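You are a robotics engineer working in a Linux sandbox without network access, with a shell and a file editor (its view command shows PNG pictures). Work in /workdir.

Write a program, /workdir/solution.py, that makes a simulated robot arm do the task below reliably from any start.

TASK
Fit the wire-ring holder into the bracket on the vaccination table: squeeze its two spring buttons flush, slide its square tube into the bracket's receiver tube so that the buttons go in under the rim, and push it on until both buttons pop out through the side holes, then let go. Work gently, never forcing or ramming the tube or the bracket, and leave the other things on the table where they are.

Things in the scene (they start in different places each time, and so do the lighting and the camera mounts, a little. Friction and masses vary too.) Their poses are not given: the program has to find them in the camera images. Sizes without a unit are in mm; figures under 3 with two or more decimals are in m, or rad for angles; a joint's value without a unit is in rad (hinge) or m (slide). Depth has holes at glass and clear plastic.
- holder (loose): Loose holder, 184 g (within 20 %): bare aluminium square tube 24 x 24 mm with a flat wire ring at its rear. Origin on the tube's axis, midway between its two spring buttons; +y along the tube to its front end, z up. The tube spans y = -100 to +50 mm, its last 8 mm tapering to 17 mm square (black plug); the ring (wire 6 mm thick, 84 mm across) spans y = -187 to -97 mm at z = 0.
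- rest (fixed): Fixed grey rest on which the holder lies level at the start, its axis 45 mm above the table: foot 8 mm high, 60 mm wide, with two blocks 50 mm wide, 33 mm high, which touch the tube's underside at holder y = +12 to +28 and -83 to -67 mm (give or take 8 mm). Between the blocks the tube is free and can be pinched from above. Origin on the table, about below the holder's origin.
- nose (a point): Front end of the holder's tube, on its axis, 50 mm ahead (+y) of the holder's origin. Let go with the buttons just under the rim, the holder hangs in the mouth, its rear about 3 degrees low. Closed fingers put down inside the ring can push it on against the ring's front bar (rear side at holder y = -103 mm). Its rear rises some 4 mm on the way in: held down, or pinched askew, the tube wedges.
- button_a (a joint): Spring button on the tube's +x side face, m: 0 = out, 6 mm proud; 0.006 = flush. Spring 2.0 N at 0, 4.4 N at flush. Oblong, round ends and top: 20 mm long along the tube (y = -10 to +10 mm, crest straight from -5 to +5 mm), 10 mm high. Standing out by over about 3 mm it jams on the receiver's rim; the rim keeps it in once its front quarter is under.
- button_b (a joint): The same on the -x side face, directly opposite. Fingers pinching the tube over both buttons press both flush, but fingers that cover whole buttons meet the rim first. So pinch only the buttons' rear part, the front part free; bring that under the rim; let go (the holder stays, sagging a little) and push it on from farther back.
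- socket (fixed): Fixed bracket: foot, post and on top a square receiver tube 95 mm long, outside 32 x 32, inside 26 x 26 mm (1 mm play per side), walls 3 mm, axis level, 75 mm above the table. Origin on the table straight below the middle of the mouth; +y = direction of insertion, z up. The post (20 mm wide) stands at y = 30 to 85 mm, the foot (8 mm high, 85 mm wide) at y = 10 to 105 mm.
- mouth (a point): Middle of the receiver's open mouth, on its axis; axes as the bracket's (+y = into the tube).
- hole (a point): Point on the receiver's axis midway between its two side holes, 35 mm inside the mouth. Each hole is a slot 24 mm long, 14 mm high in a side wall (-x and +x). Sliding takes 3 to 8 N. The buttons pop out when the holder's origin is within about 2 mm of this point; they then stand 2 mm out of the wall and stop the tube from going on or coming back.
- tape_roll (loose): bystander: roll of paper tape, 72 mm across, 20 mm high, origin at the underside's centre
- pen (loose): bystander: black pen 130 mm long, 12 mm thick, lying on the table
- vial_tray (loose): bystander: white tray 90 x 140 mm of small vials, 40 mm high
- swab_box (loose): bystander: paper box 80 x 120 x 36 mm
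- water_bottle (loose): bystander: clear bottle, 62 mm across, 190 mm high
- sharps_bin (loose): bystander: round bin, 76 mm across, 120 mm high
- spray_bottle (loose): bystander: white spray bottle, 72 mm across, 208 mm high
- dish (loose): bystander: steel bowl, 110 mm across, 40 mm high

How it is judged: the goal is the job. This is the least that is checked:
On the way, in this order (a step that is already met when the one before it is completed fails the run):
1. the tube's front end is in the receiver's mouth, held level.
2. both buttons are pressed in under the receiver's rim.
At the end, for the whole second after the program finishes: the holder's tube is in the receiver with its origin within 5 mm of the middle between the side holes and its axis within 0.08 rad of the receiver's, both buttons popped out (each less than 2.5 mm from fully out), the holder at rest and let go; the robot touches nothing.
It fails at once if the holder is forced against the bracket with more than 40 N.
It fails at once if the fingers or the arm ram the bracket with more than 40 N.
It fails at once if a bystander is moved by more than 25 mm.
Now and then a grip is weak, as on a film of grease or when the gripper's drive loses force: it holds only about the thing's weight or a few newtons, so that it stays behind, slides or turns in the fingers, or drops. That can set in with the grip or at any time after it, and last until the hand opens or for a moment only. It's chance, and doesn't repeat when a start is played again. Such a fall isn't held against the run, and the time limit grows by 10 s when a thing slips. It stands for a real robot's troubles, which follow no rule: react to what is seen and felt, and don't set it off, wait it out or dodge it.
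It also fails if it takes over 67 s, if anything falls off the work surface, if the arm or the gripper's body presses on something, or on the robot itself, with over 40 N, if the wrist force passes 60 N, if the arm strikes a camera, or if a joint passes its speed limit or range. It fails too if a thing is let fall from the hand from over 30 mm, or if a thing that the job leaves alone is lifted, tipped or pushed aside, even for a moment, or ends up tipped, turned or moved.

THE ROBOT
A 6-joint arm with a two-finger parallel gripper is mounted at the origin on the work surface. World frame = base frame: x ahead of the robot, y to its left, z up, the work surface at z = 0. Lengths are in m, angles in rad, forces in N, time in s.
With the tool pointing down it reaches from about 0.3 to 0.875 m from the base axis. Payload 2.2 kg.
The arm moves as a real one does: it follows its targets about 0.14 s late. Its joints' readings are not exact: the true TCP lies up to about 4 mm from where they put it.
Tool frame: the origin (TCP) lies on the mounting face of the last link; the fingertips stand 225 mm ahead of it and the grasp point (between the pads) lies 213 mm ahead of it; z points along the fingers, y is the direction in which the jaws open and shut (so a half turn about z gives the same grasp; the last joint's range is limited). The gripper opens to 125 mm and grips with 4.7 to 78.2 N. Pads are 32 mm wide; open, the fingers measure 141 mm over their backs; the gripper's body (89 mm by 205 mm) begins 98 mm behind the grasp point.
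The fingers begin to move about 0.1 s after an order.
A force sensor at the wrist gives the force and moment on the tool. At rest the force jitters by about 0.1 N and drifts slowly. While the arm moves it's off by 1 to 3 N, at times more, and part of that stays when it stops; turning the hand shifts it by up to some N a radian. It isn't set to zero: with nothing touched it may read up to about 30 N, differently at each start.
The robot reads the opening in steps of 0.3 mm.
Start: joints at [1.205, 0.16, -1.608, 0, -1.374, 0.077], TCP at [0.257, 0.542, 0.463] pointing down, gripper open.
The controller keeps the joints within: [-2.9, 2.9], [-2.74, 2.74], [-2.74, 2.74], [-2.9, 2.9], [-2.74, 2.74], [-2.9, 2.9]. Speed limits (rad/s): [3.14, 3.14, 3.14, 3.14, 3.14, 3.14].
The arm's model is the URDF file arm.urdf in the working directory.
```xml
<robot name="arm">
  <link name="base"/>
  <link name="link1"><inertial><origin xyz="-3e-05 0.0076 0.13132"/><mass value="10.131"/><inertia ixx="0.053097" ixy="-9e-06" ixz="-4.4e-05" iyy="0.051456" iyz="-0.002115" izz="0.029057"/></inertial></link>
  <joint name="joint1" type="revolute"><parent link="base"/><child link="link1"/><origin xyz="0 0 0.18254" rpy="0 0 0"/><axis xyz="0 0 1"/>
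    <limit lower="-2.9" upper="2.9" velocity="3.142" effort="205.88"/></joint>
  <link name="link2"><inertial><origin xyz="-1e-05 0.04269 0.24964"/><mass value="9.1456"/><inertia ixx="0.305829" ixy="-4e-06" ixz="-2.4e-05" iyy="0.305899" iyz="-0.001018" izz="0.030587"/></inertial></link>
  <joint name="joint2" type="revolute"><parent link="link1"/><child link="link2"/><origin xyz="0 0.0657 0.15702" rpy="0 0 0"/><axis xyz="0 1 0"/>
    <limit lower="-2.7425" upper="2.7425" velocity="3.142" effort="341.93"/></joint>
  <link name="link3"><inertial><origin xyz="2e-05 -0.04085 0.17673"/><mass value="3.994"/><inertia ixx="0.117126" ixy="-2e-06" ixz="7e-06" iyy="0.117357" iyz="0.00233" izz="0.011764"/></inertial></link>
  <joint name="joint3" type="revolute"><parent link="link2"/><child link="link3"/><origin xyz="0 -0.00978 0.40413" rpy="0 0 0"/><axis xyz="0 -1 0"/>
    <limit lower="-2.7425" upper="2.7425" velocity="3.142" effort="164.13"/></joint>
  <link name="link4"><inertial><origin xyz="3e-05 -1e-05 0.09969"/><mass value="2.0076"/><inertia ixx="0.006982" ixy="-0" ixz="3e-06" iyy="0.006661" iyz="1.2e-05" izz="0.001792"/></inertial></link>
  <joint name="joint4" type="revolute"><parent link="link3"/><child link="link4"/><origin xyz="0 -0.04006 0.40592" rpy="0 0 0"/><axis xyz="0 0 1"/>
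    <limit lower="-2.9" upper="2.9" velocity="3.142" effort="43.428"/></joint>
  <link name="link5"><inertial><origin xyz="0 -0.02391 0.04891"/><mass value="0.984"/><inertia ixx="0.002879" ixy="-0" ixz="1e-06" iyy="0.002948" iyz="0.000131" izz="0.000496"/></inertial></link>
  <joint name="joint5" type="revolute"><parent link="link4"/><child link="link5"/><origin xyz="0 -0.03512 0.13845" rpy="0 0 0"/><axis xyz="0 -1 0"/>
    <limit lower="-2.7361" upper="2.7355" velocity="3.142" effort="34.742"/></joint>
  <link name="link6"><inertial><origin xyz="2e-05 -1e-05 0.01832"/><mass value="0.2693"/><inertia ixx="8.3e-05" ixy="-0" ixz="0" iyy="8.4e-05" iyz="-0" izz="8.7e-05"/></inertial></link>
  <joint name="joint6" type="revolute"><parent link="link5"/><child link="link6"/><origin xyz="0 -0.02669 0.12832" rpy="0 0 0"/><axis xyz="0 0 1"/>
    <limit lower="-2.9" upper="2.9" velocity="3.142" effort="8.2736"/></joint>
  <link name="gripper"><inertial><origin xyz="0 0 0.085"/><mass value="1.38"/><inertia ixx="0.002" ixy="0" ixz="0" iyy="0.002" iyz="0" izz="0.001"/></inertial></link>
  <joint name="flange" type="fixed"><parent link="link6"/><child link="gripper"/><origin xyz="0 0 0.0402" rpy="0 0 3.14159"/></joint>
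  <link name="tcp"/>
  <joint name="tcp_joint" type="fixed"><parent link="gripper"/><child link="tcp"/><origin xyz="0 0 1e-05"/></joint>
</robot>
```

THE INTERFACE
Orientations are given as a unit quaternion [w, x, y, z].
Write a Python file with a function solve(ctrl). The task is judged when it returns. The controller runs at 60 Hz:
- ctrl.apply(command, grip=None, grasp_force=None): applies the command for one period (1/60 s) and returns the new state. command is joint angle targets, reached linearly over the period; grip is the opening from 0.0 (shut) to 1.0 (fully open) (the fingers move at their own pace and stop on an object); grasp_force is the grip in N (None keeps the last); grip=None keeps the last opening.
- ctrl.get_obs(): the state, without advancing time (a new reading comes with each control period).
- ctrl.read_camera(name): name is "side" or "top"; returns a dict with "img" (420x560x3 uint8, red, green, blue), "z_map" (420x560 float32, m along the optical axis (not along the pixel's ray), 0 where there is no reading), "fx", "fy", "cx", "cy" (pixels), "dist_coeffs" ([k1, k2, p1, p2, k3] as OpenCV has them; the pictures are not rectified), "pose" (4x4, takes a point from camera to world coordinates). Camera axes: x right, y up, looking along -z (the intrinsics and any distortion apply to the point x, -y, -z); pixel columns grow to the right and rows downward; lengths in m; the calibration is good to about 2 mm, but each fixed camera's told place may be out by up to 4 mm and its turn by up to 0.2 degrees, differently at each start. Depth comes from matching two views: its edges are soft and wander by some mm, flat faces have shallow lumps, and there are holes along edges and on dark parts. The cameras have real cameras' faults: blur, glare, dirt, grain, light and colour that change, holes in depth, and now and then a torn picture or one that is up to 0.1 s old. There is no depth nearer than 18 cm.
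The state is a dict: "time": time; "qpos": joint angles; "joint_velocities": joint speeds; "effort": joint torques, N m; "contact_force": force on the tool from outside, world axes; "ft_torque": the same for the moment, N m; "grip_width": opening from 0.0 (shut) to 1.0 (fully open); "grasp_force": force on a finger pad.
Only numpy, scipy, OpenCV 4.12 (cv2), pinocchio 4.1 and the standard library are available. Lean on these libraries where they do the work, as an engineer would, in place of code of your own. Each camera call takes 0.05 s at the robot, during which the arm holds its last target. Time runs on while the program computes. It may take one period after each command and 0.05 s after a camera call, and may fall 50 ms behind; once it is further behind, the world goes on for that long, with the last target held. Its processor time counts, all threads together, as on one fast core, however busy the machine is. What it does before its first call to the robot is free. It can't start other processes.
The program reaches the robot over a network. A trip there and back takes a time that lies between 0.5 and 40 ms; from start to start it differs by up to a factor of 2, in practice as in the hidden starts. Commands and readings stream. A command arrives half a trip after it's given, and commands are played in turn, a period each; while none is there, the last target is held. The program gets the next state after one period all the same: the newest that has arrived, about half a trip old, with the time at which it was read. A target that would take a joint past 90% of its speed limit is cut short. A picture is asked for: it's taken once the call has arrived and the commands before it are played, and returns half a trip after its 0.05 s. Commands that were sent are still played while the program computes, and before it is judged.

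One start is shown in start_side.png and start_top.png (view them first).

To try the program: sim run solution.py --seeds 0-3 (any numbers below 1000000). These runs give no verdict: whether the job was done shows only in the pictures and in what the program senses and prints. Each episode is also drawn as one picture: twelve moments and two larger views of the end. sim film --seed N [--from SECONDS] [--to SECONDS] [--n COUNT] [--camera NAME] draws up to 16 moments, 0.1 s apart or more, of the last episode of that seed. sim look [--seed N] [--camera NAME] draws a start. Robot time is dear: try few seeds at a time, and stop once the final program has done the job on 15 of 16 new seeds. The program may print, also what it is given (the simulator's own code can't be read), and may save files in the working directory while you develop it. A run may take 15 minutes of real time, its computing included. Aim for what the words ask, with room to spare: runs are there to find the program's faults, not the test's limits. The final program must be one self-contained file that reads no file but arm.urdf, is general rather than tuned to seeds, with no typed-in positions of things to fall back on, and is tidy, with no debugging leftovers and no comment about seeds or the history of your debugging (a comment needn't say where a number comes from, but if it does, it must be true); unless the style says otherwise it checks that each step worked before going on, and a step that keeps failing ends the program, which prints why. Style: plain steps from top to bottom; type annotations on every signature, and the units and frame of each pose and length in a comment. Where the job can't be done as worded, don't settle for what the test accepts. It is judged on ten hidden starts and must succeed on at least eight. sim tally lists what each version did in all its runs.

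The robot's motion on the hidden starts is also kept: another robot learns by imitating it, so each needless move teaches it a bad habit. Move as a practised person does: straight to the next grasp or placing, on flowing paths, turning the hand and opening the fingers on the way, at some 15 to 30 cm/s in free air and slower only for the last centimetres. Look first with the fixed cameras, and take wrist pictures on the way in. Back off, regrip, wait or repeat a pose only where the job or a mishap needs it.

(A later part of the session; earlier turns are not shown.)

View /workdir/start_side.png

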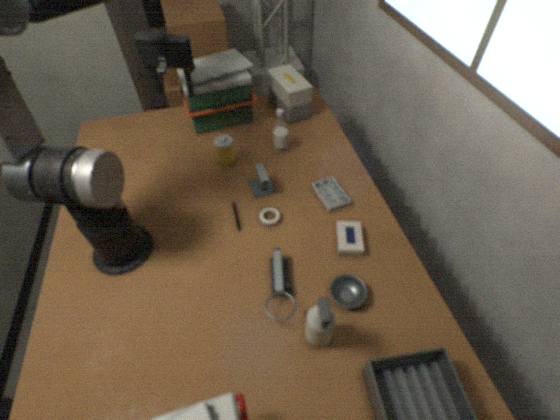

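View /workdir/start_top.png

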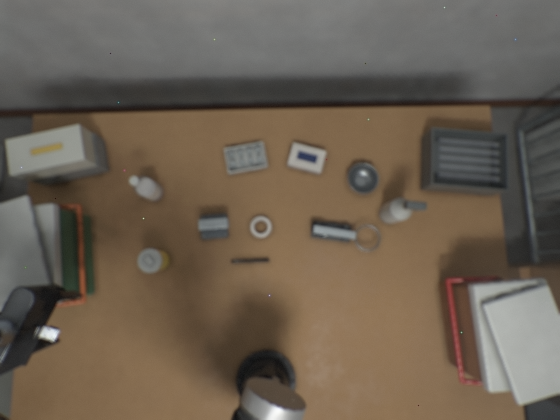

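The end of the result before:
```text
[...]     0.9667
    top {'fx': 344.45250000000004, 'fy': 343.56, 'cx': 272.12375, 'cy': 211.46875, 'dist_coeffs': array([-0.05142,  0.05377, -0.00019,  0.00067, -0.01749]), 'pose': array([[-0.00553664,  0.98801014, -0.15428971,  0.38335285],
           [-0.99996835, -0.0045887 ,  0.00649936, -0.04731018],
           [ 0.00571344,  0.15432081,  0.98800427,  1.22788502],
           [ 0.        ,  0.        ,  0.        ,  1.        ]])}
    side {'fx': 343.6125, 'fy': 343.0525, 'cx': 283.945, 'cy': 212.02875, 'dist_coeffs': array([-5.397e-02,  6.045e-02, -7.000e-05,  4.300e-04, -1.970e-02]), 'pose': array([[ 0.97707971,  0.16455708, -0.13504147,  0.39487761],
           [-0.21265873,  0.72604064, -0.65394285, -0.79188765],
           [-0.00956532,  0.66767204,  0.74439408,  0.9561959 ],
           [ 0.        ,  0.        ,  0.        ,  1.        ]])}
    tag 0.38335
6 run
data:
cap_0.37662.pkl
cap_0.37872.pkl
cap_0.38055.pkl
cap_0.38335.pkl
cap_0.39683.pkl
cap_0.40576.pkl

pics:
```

```bash
cd /workdir; i=0; for t in 0.37872 0.38055 0.37662 0.40576 0.39683 0.38335; do mv data/cap_$t.pkl data/s$i.pkl; i=$((i+1)); done
cat > v.py <<'E'
import numpy as np,cv2,pickle
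rows=[]
for s in range(6):
    fr=pickle.load(open(f'data/s{s}.pkl','rb'))
    rows.append(np.median([f['img'] for f in fr['top']],0).astype(np.uint8)[...,::-1])
cv2.imwrite('pics/a.png',np.vstack([np.hstack(rows[:3]),np.hstack(rows[3:])]))
rows=[]
for s in range(6):
    fr=pickle.load(open(f'data/s{s}.pkl','rb'))
    rows.append(np.median([f['img'] for f in fr['side']],0).astype(np.uint8)[...,::-1])
cv2.imwrite('pics/b.png',np.vstack([np.hstack(rows[:3]),np.hstack(rows[3:])]))
E
python3 v.py; ls pics
```

View /workdir/pics/a.png

View /workdir/pics/b.png

```text
a.png
b.png
```

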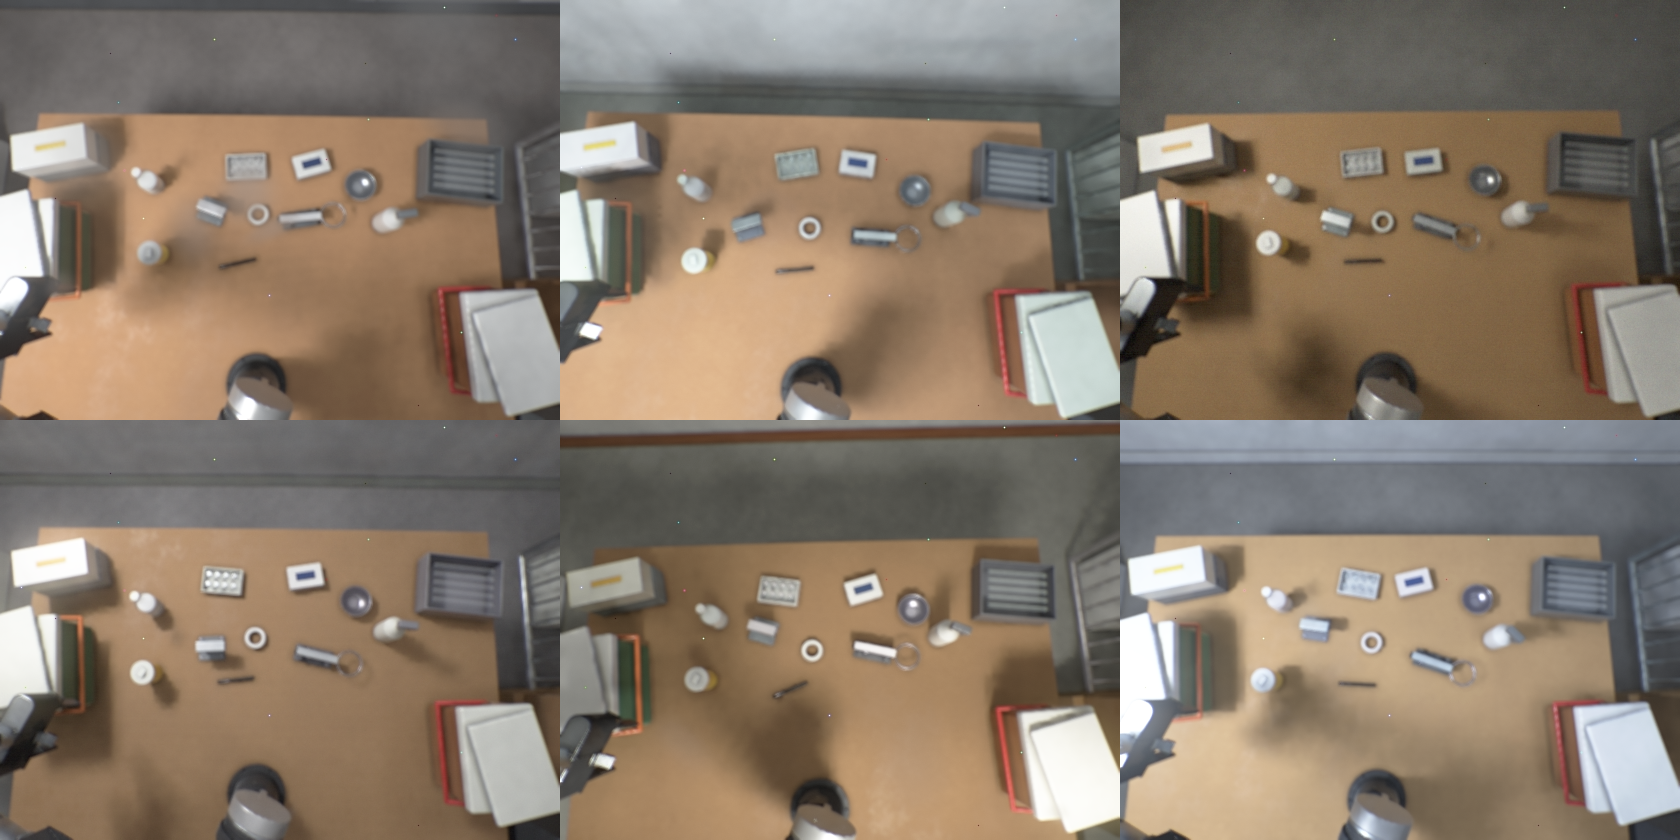

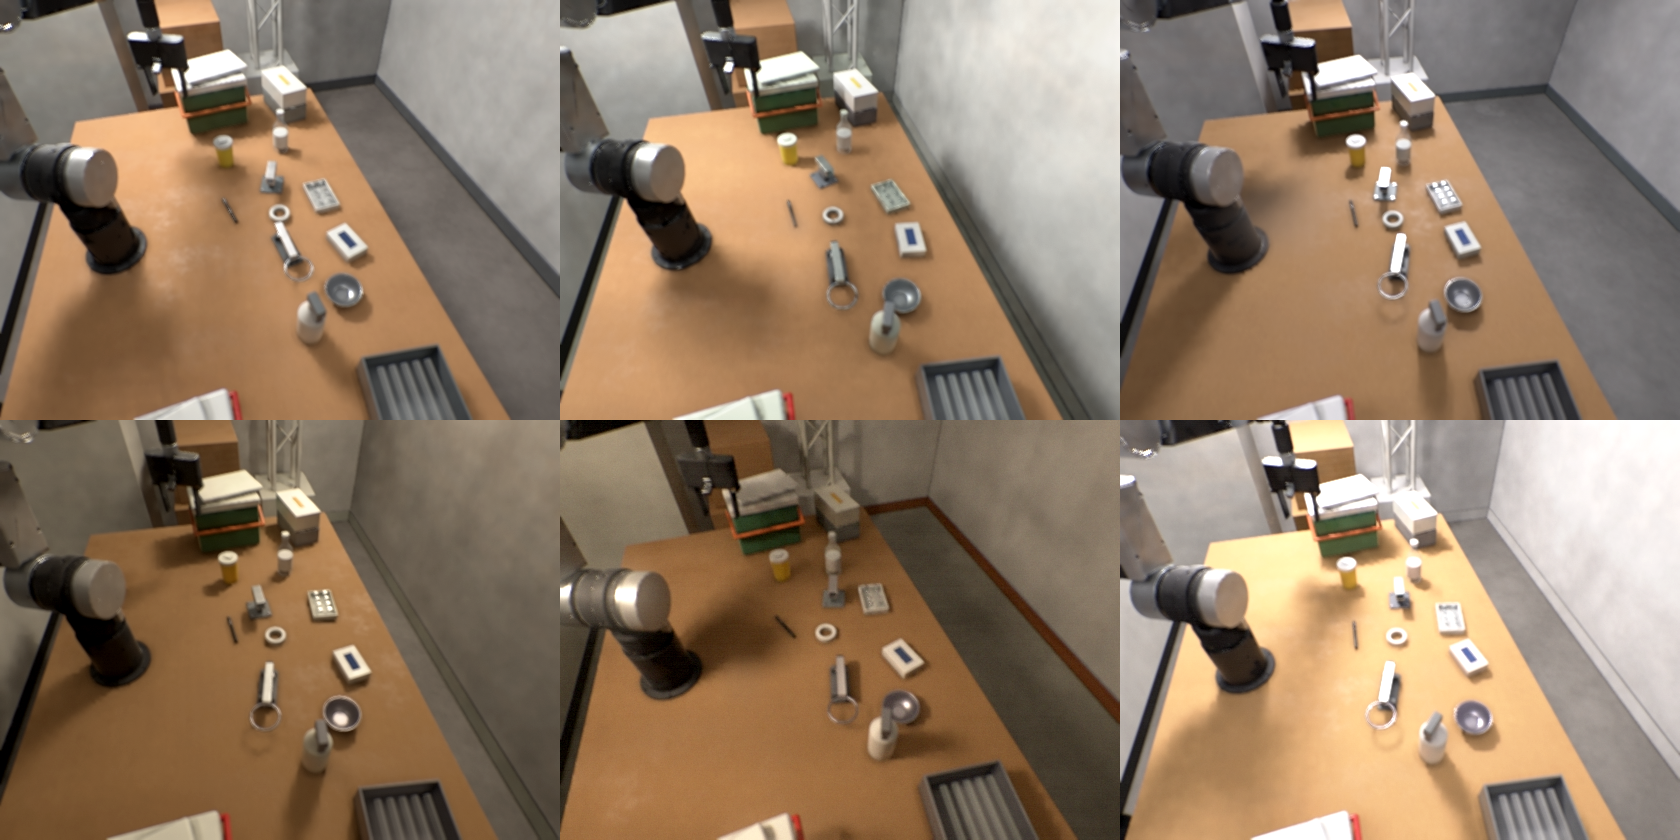

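```bash
cd /workdir; cat > v2.py <<'E'
import numpy as np,cv2,pickle,warnings
warnings.simplefilter('ignore')
def rays(f):
    K=np.array([[f['fx'],0,f['cx']],[0,f['fy'],f['cy']],[0,0,1]])
    u,v=np.meshgrid(np.arange(560.),np.arange(420.))
    n=cv2.undistortPoints(np.stack([u,v],-1).reshape(-1,1,2),K,f['dist_coeffs']).reshape(420,560,2)
    return np.stack([n[...,0],-n[...,1],-np.ones((420,560))],-1)@f['pose'][:3,:3].T
C={'top':[[(211,211),(312,217)],[(187,227),(325,237)],[(217,221),(326,229)],[(210,227),(328,239)],[(202,210),(325,232)],[(195,209),(322,245)]],
'side':[[(272,178),(292,250)],[(263,172),(279,273)],[(264,184),(277,267)],[(258,182),(267,275)],[(273,171),(281,270)],[(280,174),(266,274)]]}
for cam in C:
  rows=[]
  for s in range(6):
    fr=pickle.load(open(f'data/s{s}.pkl','rb'))[cam]
    img=np.mean([f['img'] for f in fr],0).astype(np.uint8)[...,::-1]
    Z=np.array([f['z_map'] for f in fr]); Z[Z==0]=np.nan
    r=rays(fr[0]); h=fr[0]['pose'][2,3]+r[...,2]*np.nanmean(Z,0); h1=fr[0]['pose'][2,3]+r[...,2]*Z[0]
    print(cam,s,'table',np.nanmean(h[280:330,150:250]),np.nanstd(h[280:330,150:250]),np.nanstd(h1[280:330,150:250]), np.nanmean(np.nanstd(Z[:,280:330,150:250],0)))
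    def cm(h):
        c=cv2.applyColorMap(np.clip((np.nan_to_num(h)+.01)/.11*255,0,255).astype(np.uint8),cv2.COLORMAP_TURBO); c[np.isnan(h)]=0; return c
    row=[]
    for (u,v),w in zip(C[cam][s],(25,45)):
        for im in (img,cm(h),cm(h1)):
            row.append(cv2.resize(im[v-w:v+w,u-w:u+w],(270,270),interpolation=cv2.INTER_NEAREST))
    rows.append(np.hstack(row))
  cv2.imwrite(f'pics/{cam}.png',np.vstack(rows))
E
python3 v2.py
```

View /workdir/pics/top.png

View /workdir/pics/side.png

```text
top 0 table 0.003593281292015992 0.0015836794870281192 0.0037968750383395836 0.0031849884
top 1 table 0.0004912130600424293 0.001605764656639229 0.0037313091714457885 0.00308615
top 2 table -0.002622112038350853 0.001543772753903895 0.00366828923481247 0.003210231
top 3 table 0.0006457625189147179 0.0015953713923523665 0.00379028298407412 0.0033226612
top 4 table -0.007932397420509534 0.001595191715105475 0.003949704809647703 0.003314338
top 5 table -0.0009295063185659336 0.001626609898811752 0.003930463218121162 0.0032871468
side 0 table -0.0023102620965632114 0.0011785605729419531 0.002513489376091173 0.002237099
side 1 table -0.0007075291058696495 0.0012446003125358767 0.0024547173154517207 0.0022783254
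side 2 table -0.0008635108932355845 0.0013317603889951705 0.002569115202897622 0.0022942638
side 3 table -0.005226000016429618 0.0016157453175172584 0.0028447391088285935 0.0022361393
side 4 table -0.0026669095045968433 0.001175445390525249 0.002433553798994125 0.0022567094
side 5 table 0.0023133702196171456 0.0032527921671806183 0.003926719242731474 0.0024043801
```

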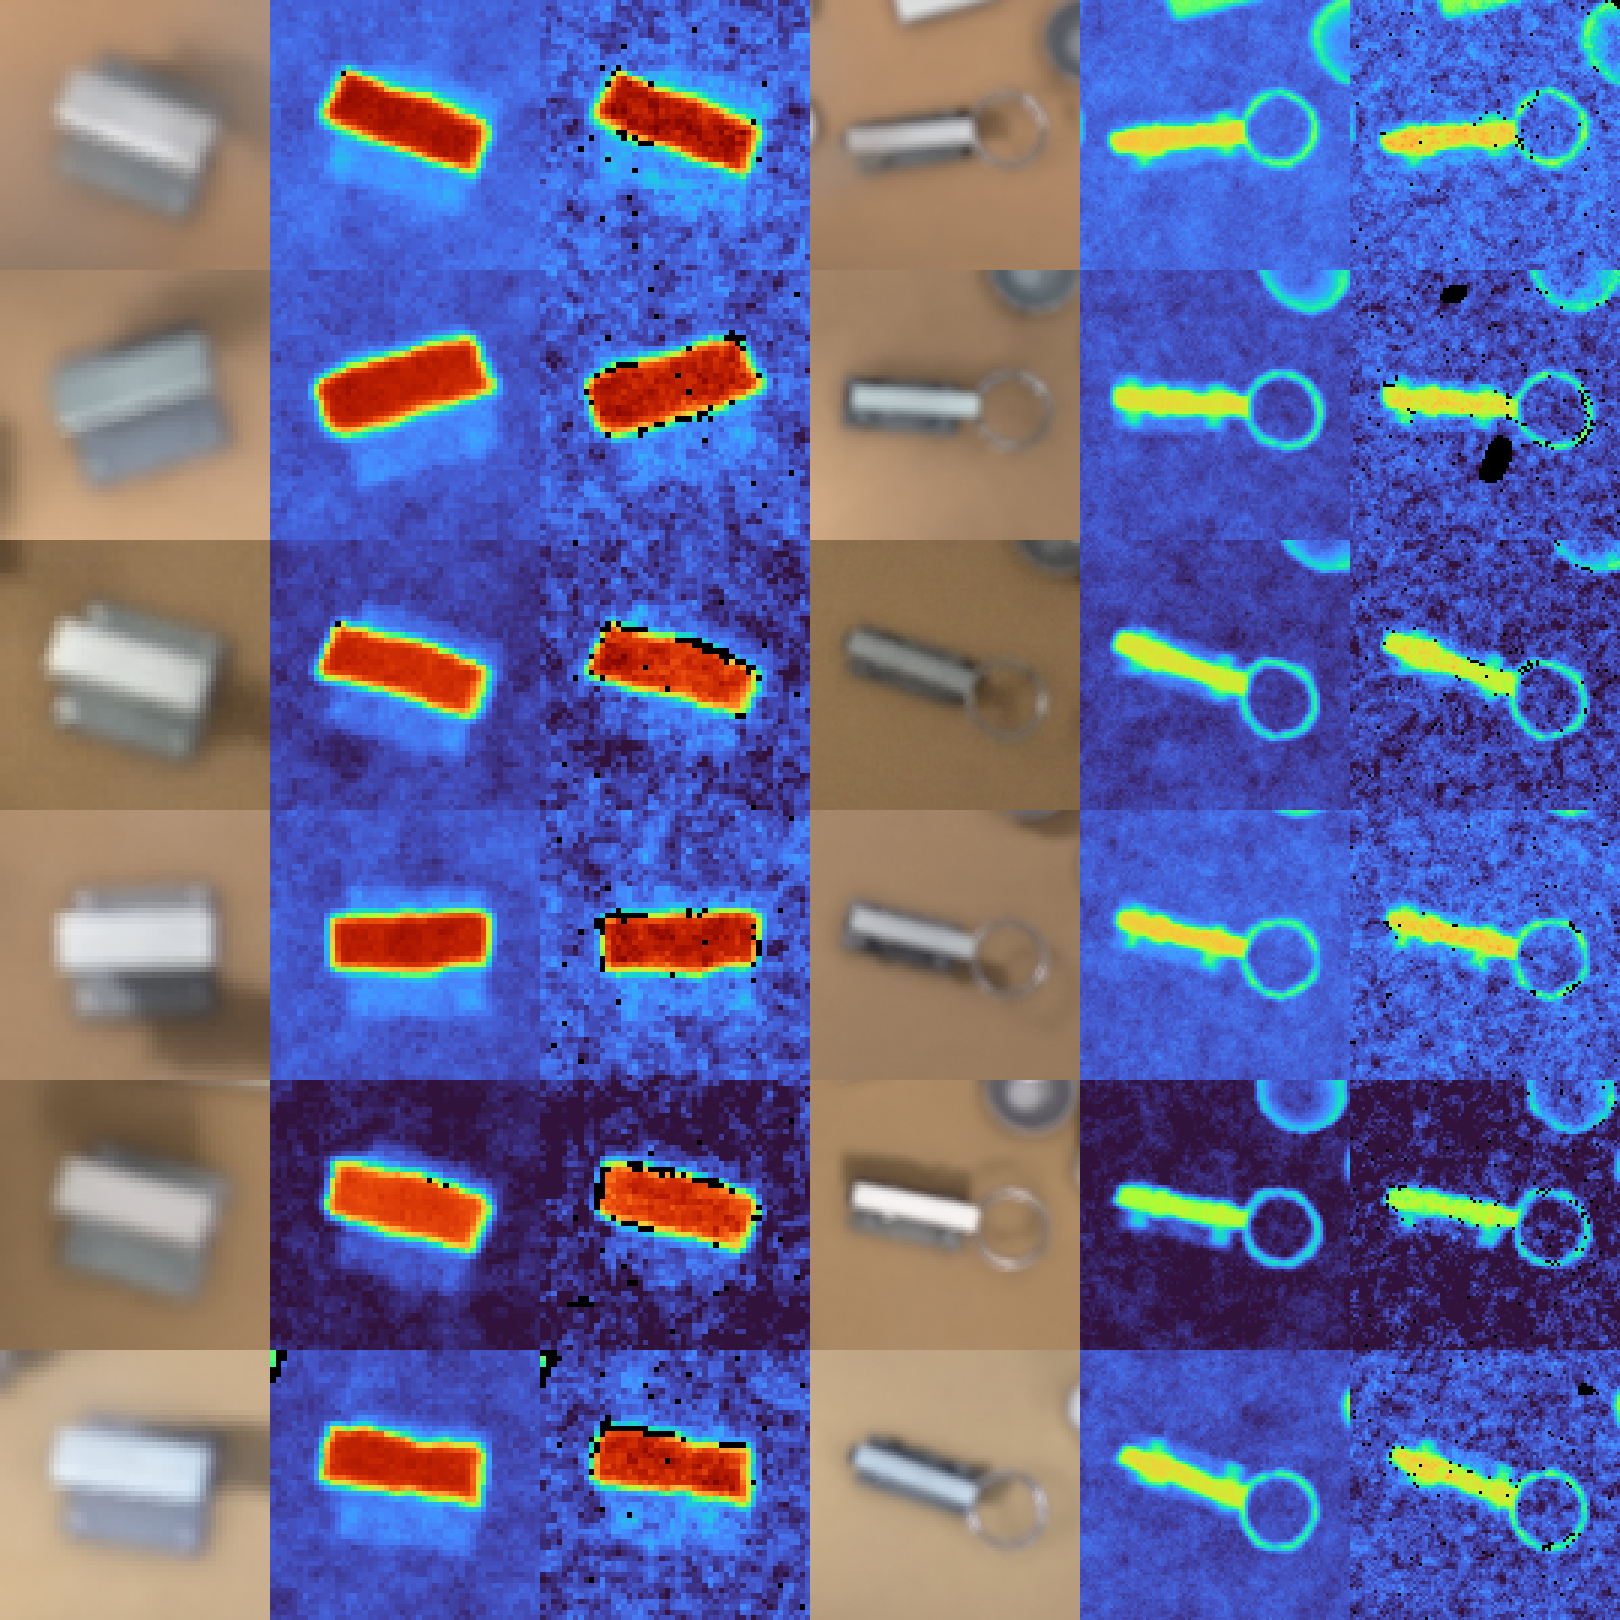

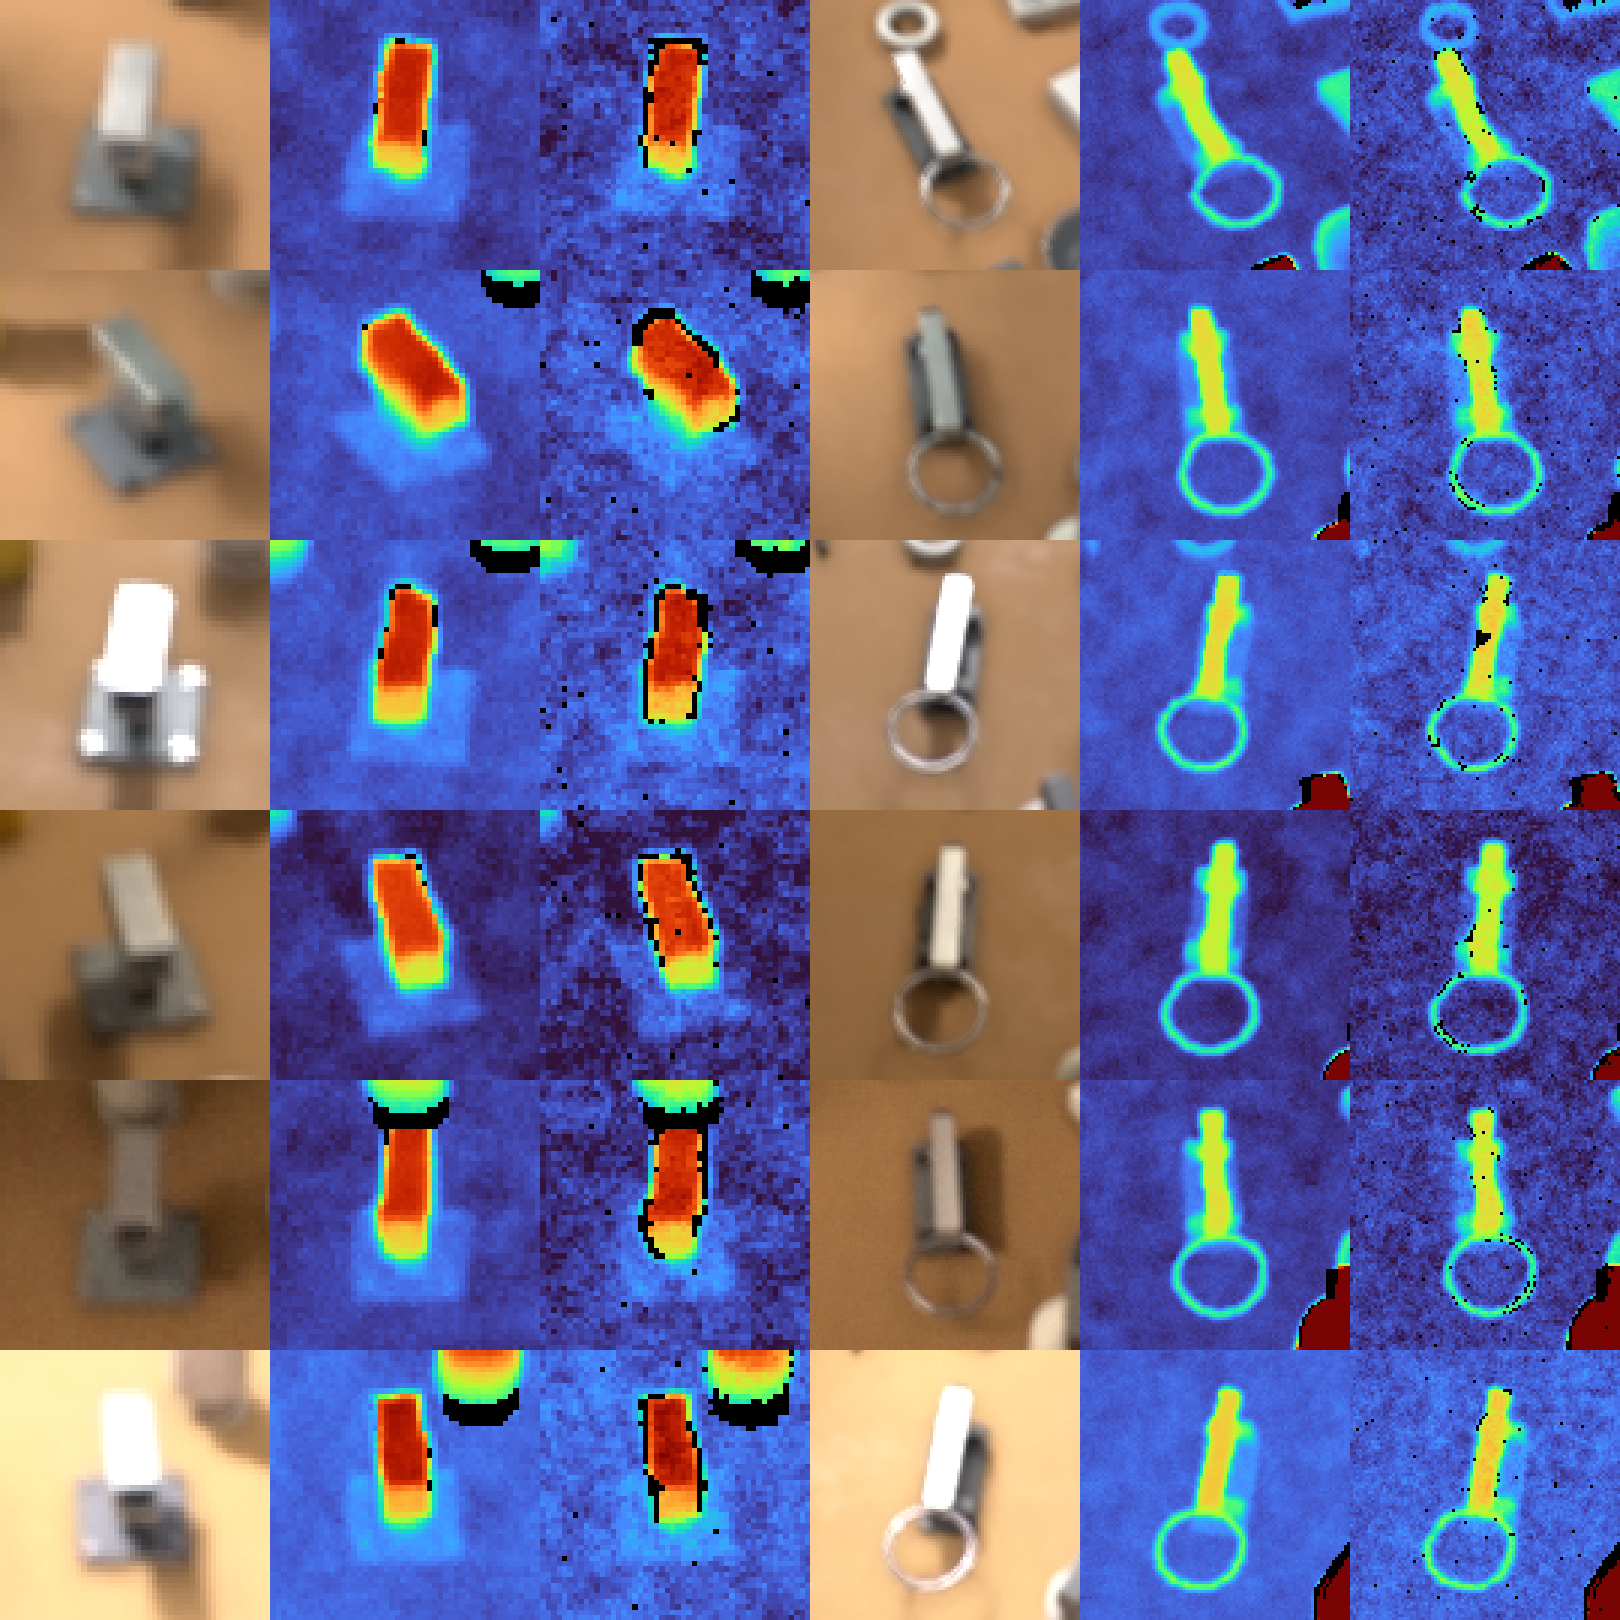

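```bash
cd /workdir; cat > per.py <<'E'
from __future__ import annotations
from dataclasses import dataclass
from typing import Any, Callable, Sequence
import cv2
import numpy as np
import pinocchio as pin
from scipy import ndimage
from scipy.interpolate import BSpline
from scipy.spatial.transform import Rotation
cv2.setNumThreads(1)
MM=1e-3
Array=np.ndarray

def pose_at(x=0.,y=0.,z=0.,yaw=0.,pitch=0.,roll=0.):
    T=np.eye(4); T[:3,:3]=Rotation.from_euler('ZXY',[yaw,pitch,roll]).as_matrix(); T[:3,3]=x,y,z; return T
def coords(T): return np.r_[T[:3,3],Rotation.from_matrix(T[:3,:3]).as_euler('ZXY')]
def carry(T,p): return np.asarray(p)@T[:3,:3].T+T[:3,3]

class Camera:
    def __init__(s,shot):
        s.K=np.array([[shot['fx'],0,shot['cx']],[0,shot['fy'],shot['cy']],[0,0,1]]); s.dist=np.asarray(shot['dist_coeffs'],float)
        s.R=shot['pose'][:3,:3]@np.diag([1.,-1,-1]); s.place=shot['pose'][:3,3].copy()
        h,w=shot['z_map'].shape
        uv=np.mgrid[:h,:w][::-1].reshape(2,-1).T.astype(np.float32)
        n=cv2.undistortPoints(uv[:,None].copy(),s.K,s.dist).reshape(h,w,2)
        s.rays=np.dstack([n,np.ones((h,w))])@s.R.T
        s.table=None
    def project(s,p):
        c=(p-s.place)@s.R
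        x,y=c[...,0]/c[...,2],c[...,1]/c[...,2]
        k1,k2,p1,p2,k3=s.dist; r=x*x+y*y; g=1+r*(k1+r*(k2+r*k3))
        return np.stack([(x*g+2*p1*x*y+p2*(r+2*x*x))*s.K[0,0]+s.K[0,2],(y*g+p1*(r+2*y*y)+2*p2*x*y)*s.K[1,1]+s.K[1,2]],-1)
@dataclass
class View:
    cam:Camera; img:Array; height:Array
    def points(s):
        return s.cam.place+s.cam.rays*((s.height-s.cam.place[2])/s.cam.rays[...,2])[...,None]
def make_view(cam,shots):
    I=np.sort(np.array([f['img'] for f in shots]),0)
    img=(I[1:-1] if len(I)>2 else I).mean(0,dtype=np.float32)
    Z=np.array([f['z_map'] for f in shots]); n=(Z>0).sum(0)
    z=np.where(n>0,Z.sum(0)/np.maximum(n,1),np.nan)
    P=cam.place+cam.rays*z[...,None]
    if cam.table is None:
        p=P[::3,::3].reshape(-1,3); r=np.hypot(p[:,0],p[:,1]); p=p[(p[:,0]>.1)&(r>.25)&(r<.85)&(abs(p[:,2])<.03)]
        A=np.c_[p[:,:2],np.ones(len(p))]; c=np.array([0,0,np.median(p[:,2])])
        for tol in (.008,.005,.005):
            k=abs(A@c-p[:,2])<tol; c=np.linalg.lstsq(A[k],p[k,2],rcond=None)[0]
        cam.table=c
    return View(cam,img,P[...,2]-P[...,:2]@cam.table[:2]-cam.table[2])

# faces: (corners 4x3, label)
def box(name,x,y,z,taper=0.):
    c=np.array([[a,b,d] for a in x for b in y for d in z],float)
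    if taper:
        for i in (2,3,6,7): c[i,[0,2]]-=np.sign(c[i,[0,2]])*taper
    F={'-x':(0,1,3,2),'+x':(4,6,7,5),'-y':(0,4,5,1),'+y':(2,3,7,6),'-z':(0,2,6,4),'+z':(1,5,7,3)}
    return [(name+(k if not name.endswith('*') else ''),c[list(i)]*MM) for k,i in F.items()]
def ring(n=24,parts=8):
    a=np.linspace(0,2*np.pi,n+1); d=np.c_[np.cos(a),np.sin(a),0*a]; c=np.array([0,-142,0])
    return [('ring%d'%(i*parts//n),(c+np.array([39*d[i],45*d[i],45*d[i+1],39*d[i+1]]))*MM) for i in range(n)]
BRACKET=box('foot',(-42.5,42.5),(10,105),(0,8))+box('post*',(-10,10),(30,85),(8,59))+box('tube',(-16,16),(0,95),(59,91))+[('mouth',np.array([[-13,0,62],[13,0,62],[13,0,88],[-13,0,88]])*MM)]
HOLDER=ring()+box('plug*',(-12,12),(42,50),(-12,12),3.5)+box('button*',(-18,18),(-8,8),(-4,4))+box('tube',(-12,12),(-100,42),(-12,12))
REST=box('foot*',(-30,30),(-91,36),(-45,-37))+box('block',(-25,25),(12,28),(-37,-12))+box('block',(-25,25),(-83,-67),(-37,-12))
SS=6
BLUR=1.2
def render(cam,model,T,lo,size):
    names=sorted({n for n,_ in model})
    W=carry(T,np.array([c for _,c in model]))
    front=np.einsum('ij,ij->i',np.cross(W[:,1]-W[:,0],W[:,2]-W[:,1]),cam.place-W[:,0])>0
    px=np.round(((cam.project(W)-lo+.5)*SS-.5)*16).astype(np.int32)
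    L=np.zeros((size[1]*SS,size[0]*SS),np.uint8)
    for (n,_),p,f in zip(model,px,front):
        if f: cv2.fillConvexPoly(L,p,names.index(n)+1,cv2.LINE_8,4)
    C=np.dstack([cv2.resize(cv2.compare(L,i+1,cv2.CMP_EQ),tuple(size),interpolation=cv2.INTER_AREA) for i in range(len(names))]).astype(np.float32)/255
    return cv2.GaussianBlur(C,(0,0),BLUR)
def edges(a):
    return np.concatenate([(a[1:-1,2:]-a[1:-1,:-2]),(a[2:,1:-1]-a[:-2,1:-1])]).reshape(-1,a.shape[2])
GAM=1.0
STEP=np.array([.001,.001,.001,.015,.015,.03])
def fit(views,model,T,free,iters=6,dbg=None,spread=None):
    """edge-image least squares"""
    free=list(free); wins=[]
    corners=np.concatenate([c for _,c in model])
    for v in views:
        W=carry(T,corners); px=v.cam.project(W); lo=np.maximum(px.min(0).astype(int)-7,0); hi=np.minimum(px.max(0).astype(int)+9,v.img.shape[1::-1])
        sl=np.s_[lo[1]:hi[1],lo[0]:hi[0]]
        near=ndimage.binary_dilation(render(v.cam,model,T,lo,hi-lo).sum(2)>.1,iterations=3)
        hid=ndimage.binary_dilation(v.height[sl]>W[:,2].max()+.025,iterations=3)
        k=np.tile((near&~hid)[1:-1,1:-1].ravel(),2)
        wins.append((v.cam,lo,hi-lo,k,edges(255*(v.img[sl]/255)**GAM)[k].astype(float),[np.ones(k.sum())],v.img[sl]))
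    for it in range(iters):
        H=np.zeros((len(free),)*2); g=np.zeros(len(free)); cost=0
        for cam,lo,size,k,obs,w,_ in wins:
            A=edges(render(cam,model,T,lo,size))[k].astype(float)
            for _ in range(2):
                Aw=A*w[0][:,None]
                col=np.linalg.solve(Aw.T@A+1e-3*np.eye(A.shape[1]),Aw.T@obs)
                r=obs-A@col
                Wh=np.linalg.inv(np.linalg.cholesky((r*w[0][:,None]).T@r/w[0].sum()+np.eye(3))).T
                w[0]=1/(1+((r@Wh)**2).sum(1)/8)
            J=[]
            for i in free:
                d=np.eye(6)[i]*STEP[i]
                J.append((edges(render(cam,model,T@pose_at(*d),lo,size)-render(cam,model,T@pose_at(*-d),lo,size))[k]@col@Wh).ravel()/2)
            J=np.array(J); Jw=J*np.repeat(w[0],3)
            H+=Jw@J.T; g+=Jw@(r@Wh).ravel(); cost+=(r**2).sum()/(obs**2).sum()
        s=np.clip(np.linalg.solve(H+np.eye(len(free)),g)*1.3,-3,3); d=np.zeros(6); d[free]=s*STEP[free]; T=T@pose_at(*d)
        if abs(s).max()<.08: break
    if dbg is not None:
        for cam,lo,size,k,obs,w,im in wins:
            z=300/max(size); im=cv2.resize(im.astype(np.uint8)[...,::-1],None,fx=z,fy=z,interpolation=cv2.INTER_CUBIC)
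            for n,c in model:
                W=carry(T,c)
                if np.cross(W[1]-W[0],W[2]-W[1])@(cam.place-W[0])>0: cv2.polylines(im,[np.round(((cam.project(W)-lo+.5)*z-.5)*16).astype(np.int32)],True,(0,255,0),1,cv2.LINE_8,4)
            o=np.zeros((302,302,3),np.uint8); o[:im.shape[0],:im.shape[1]]=im; dbg.append(o)
    return T,cost/len(views),it

def find_bracket(v):
    P=v.points(); lab,n=ndimage.label(abs(v.height-.091)<.015); best=(9,None)
    for i,sl in enumerate(ndimage.find_objects(lab)):
        p=P[sl][lab[sl]==i+1]
        if len(p)<80: continue
        e,u=np.linalg.eigh(np.cov(p[:,:2].T)); wd,ln=np.sqrt(12*e)
        m=abs(wd-.032)+abs(ln-.095)+abs(np.median(p[:,2])-.091)+p[:,2].std()
        if m<best[0]: best=(m,pose_at(*p[:,:2].mean(0),0,np.arctan2(-u[0,1],u[1,1])))
    return best[0],[best[1]@pose_at(yaw=a)@pose_at(y=-.0475) for a in (0,np.pi)]
CELL=.003
def find_holder(v):
    P=v.points(); h=np.nan_to_num(v.height).astype(np.float32)
    r=.042*v.cam.K[0,0]/(v.cam.place[2]-.035)
    ridge=np.clip(cv2.morphologyEx(cv2.GaussianBlur(h,(0,0),.6),cv2.MORPH_TOPHAT,np.ones((5,5))),0,.010)
    d=np.hypot(*np.mgrid[-20:21,-20:21]); on=abs(d-r)<1; off=abs(abs(d-r)-4)<1
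    resp=cv2.filter2D(ridge,-1,on/on.sum()-off/off.sum())
    resp[~(np.hypot(P[...,0],P[...,1])<.95)|(h<-.02)]=0
    rr,cc=np.nonzero((resp==ndimage.maximum_filter(resp,9))&(resp>.001)); o=np.argsort(-resp[rr,cc])[:5]
    print([(rr[i],cc[i],round(float(resp[rr[i],cc[i]]*1e3),1)) for i in o])
    i=o[0]; p=P[rr[i]-20:rr[i]+21,cc[i]-20:cc[i]+21][on]; z=np.nanpercentile(p[:,2],80)
    ray=v.cam.rays[rr[i],cc[i]]; c=v.cam.place+ray*(.045-v.cam.place[2])/ray[2]
    q=P[(abs(v.height-.057)<.009)]-c; dd=np.hypot(q[:,0],q[:,1]); q=q[(dd>.05)&(dd<.19)]
    a=np.radians(np.arange(360.)); al=-np.outer(np.sin(a),q[:,0])+np.outer(np.cos(a),q[:,1]); ac=np.outer(np.cos(a),q[:,0])+np.outer(np.sin(a),q[:,1])
    yaw=a[np.argmax(((al>0)*np.exp(-(ac/.012)**2)).sum(1))]
    return pose_at(*c,yaw)@pose_at(y=.142)
E
cat > t1.py <<'E'
from per import *
import per,pickle,time,sys
per.BLUR=float(sys.argv[1]); per.GAM=float(sys.argv[2])
np.set_printoptions(precision=1,suppress=True,linewidth=200,legacy='1.25')
def S(T): return (coords(T)*[1e3,1e3,1e3,57.3,57.3,57.3])[[0,1,3]]
rows=[];tot=[]
for s in range(6):
    fr=pickle.load(open(f'data/s{s}.pkl','rb')); t=time.process_time()
    V=[make_view(Camera(fr[n][0]),fr[n][:4]) for n in('top','side')]
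    t1=time.process_time();dbg=[]
    m,Bs=find_bracket(V[0]); H0=find_holder(V[0])
    cs=[fit(V[:1],BRACKET,B,(0,1,3),2)[1] for B in Bs]; B0=Bs[np.argmin(cs)]
    B=[fit([v],BRACKET,B0,(0,1,3),10,dbg) for v in V]; H=[fit([v],REST+HOLDER,H0,(0,1,3),10,dbg) for v in V]
    print(s,V[0].cam.table*1e3,V[1].cam.table*1e3,'m %.3f'%m,np.array(cs)*100,'t %.2f %.2f'%(t1-t,time.process_time()-t1))
    for X0,X in((B0,B),(H0,H)):
        print('   ',S(X[0][0]),'depth',S(X0)-S(X[0][0]),'side',S(X[1][0])-S(X[0][0]),[(round(x[1],3),x[2]) for x in X]); tot.append([x[1] for x in X])
    rows.append(np.vstack(dbg))
print(np.mean(tot,0)*100)
cv2.imwrite('pics/a.png',np.hstack(rows))
E
export OMP_NUM_THREADS=1 OPENBLAS_NUM_THREADS=1; for b in 0.8 1.0 1.2 1.5; do for g in 1 2.2; do echo $b $g $(python3 t1.py $b $g | tail -1); done; done; python3 t1.py 1.1 1
```

View /workdir/pics/a.png

```text
0.8 1 [21.1 36.8]
0.8 2.2 [20. 35.4]
1.0 1 [18.2 34.5]
1.0 2.2 [16.5 33.3]
1.2 1 [17. 34.]
1.2 2.2 [14.7 33.2]
1.5 1 [18. 35.7]
1.5 2.2 [15. 36.1]
[(214, 333, 8.1), (185, 360, 6.2), (166, 253, 3.2), (167, 238, 3.2), (380, 462, 2.8)]
0 [-1.4 -0.8  4.2] [-2.2  0.8 -1.3] m 0.014 [18.4 22.5] t 0.10 0.65
    [560.1 114.3 -19.9] depth [-1.1  0.7  0.3] side [-3.7 -4.   0.6] [(0.175, 6), (0.23, 6)]
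    [ 550.8 -111.9    5.8] depth [-1.5 -1.7  1.2] side [-3.  -1.9  0.3] [(0.204, 4), (0.272, 3)]
[(238, 347, 8.5), (190, 355, 7.5), (165, 230, 3.4), (382, 457, 3.0), (290, 57, 2.8)]
1 [ 0.3  3.2 -0.2] [-1.2  0.1 -0.5] m 0.010 [26.2 40.9] t 0.09 0.71
    [543.1 178.   17.6] depth [-0.1  0.   0.5] side [ 1.2 -7.   0. ] [(0.262, 2), (0.569, 9)]
    [ 499.8 -169.    -3.3] depth [-0.8  0.3  0.3] side [-0.1 -6.2  0. ] [(0.118, 3), (0.203, 6)]
[(237, 347, 8.6), (179, 364, 7.0), (162, 249, 3.0), (162, 234, 2.9), (278, 74, 2.8)]
2 [-0.   0.7 -2.8] [ 3.6  0.4 -1.8] m 0.013 [14.5 22.6] t 0.10 0.98
    [520.6 119.4 -16.5] depth [ 0.3 -2.2  1.1] side [ 2.9  1.6 -0.5] [(0.128, 6), (0.528, 9)]
    [ 530.8 -133.   -20.4] depth [-3.4 -2.6  0.4] side [ 3.3  3.2 -0.2] [(0.264, 5), (0.385, 9)]
[(243, 349, 9.1), (181, 356, 6.4), (162, 235, 2.7), (371, 457, 2.6), (154, 229, 2.6)]
3 [-1.1 -3.3  1.6] [ 1.1 -2.5 -6.2] m 0.011 [20. 23.] t 0.09 0.79
    [500.6 110.2   3.4] depth [-1.1 -2.6  0.2] side [ 1.  -1.3 -0.6] [(0.177, 8), (0.21, 4)]
    [ 480.2 -175.1  -13.1] depth [-0.9 -1.3  0.1] side [2.3 4.6 0.1] [(0.176, 4), (0.148, 7)]
[(236, 346, 9.0), (189, 353, 7.3), (172, 225, 3.2), (170, 211, 2.6), (314, 72, 2.6)]
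4 [-0.4  0.8 -7.7] [-1.3  0.5 -2.2] m 0.010 [10.  14.6] t 0.09 0.77
    [592.1 135.5 -16.9] depth [-0.3 -1.7  1.3] side [-1.9 -3.9 -0.3] [(0.091, 5), (0.423, 6)]
    [ 534.  -171.4  -13.7] depth [-2.1  3.2  0.7] side [-1.6 -2.6  1. ] [(0.111, 6), (0.259, 5)]
[(253, 343, 8.9), (179, 357, 6.8), (162, 231, 3.6), (372, 457, 3.0), (206, 402, 3.0)]
5 [ 0.  -0.2 -0.8] [1.8 1.4 2. ] m 0.010 [17.3 25.1] t 0.10 0.80
    [578.5 162.1  -8.5] depth [-0.3 -0.9 -1.6] side [0.2 1.6 1.7] [(0.172, 4), (0.43, 8)]
    [ 473.4 -161.5  -20.3] depth [-2.2 -2.   0.3] side [-1.4  2.2  0.3] [(0.214, 6), (0.432, 5)]
[17.4 34.1]
```

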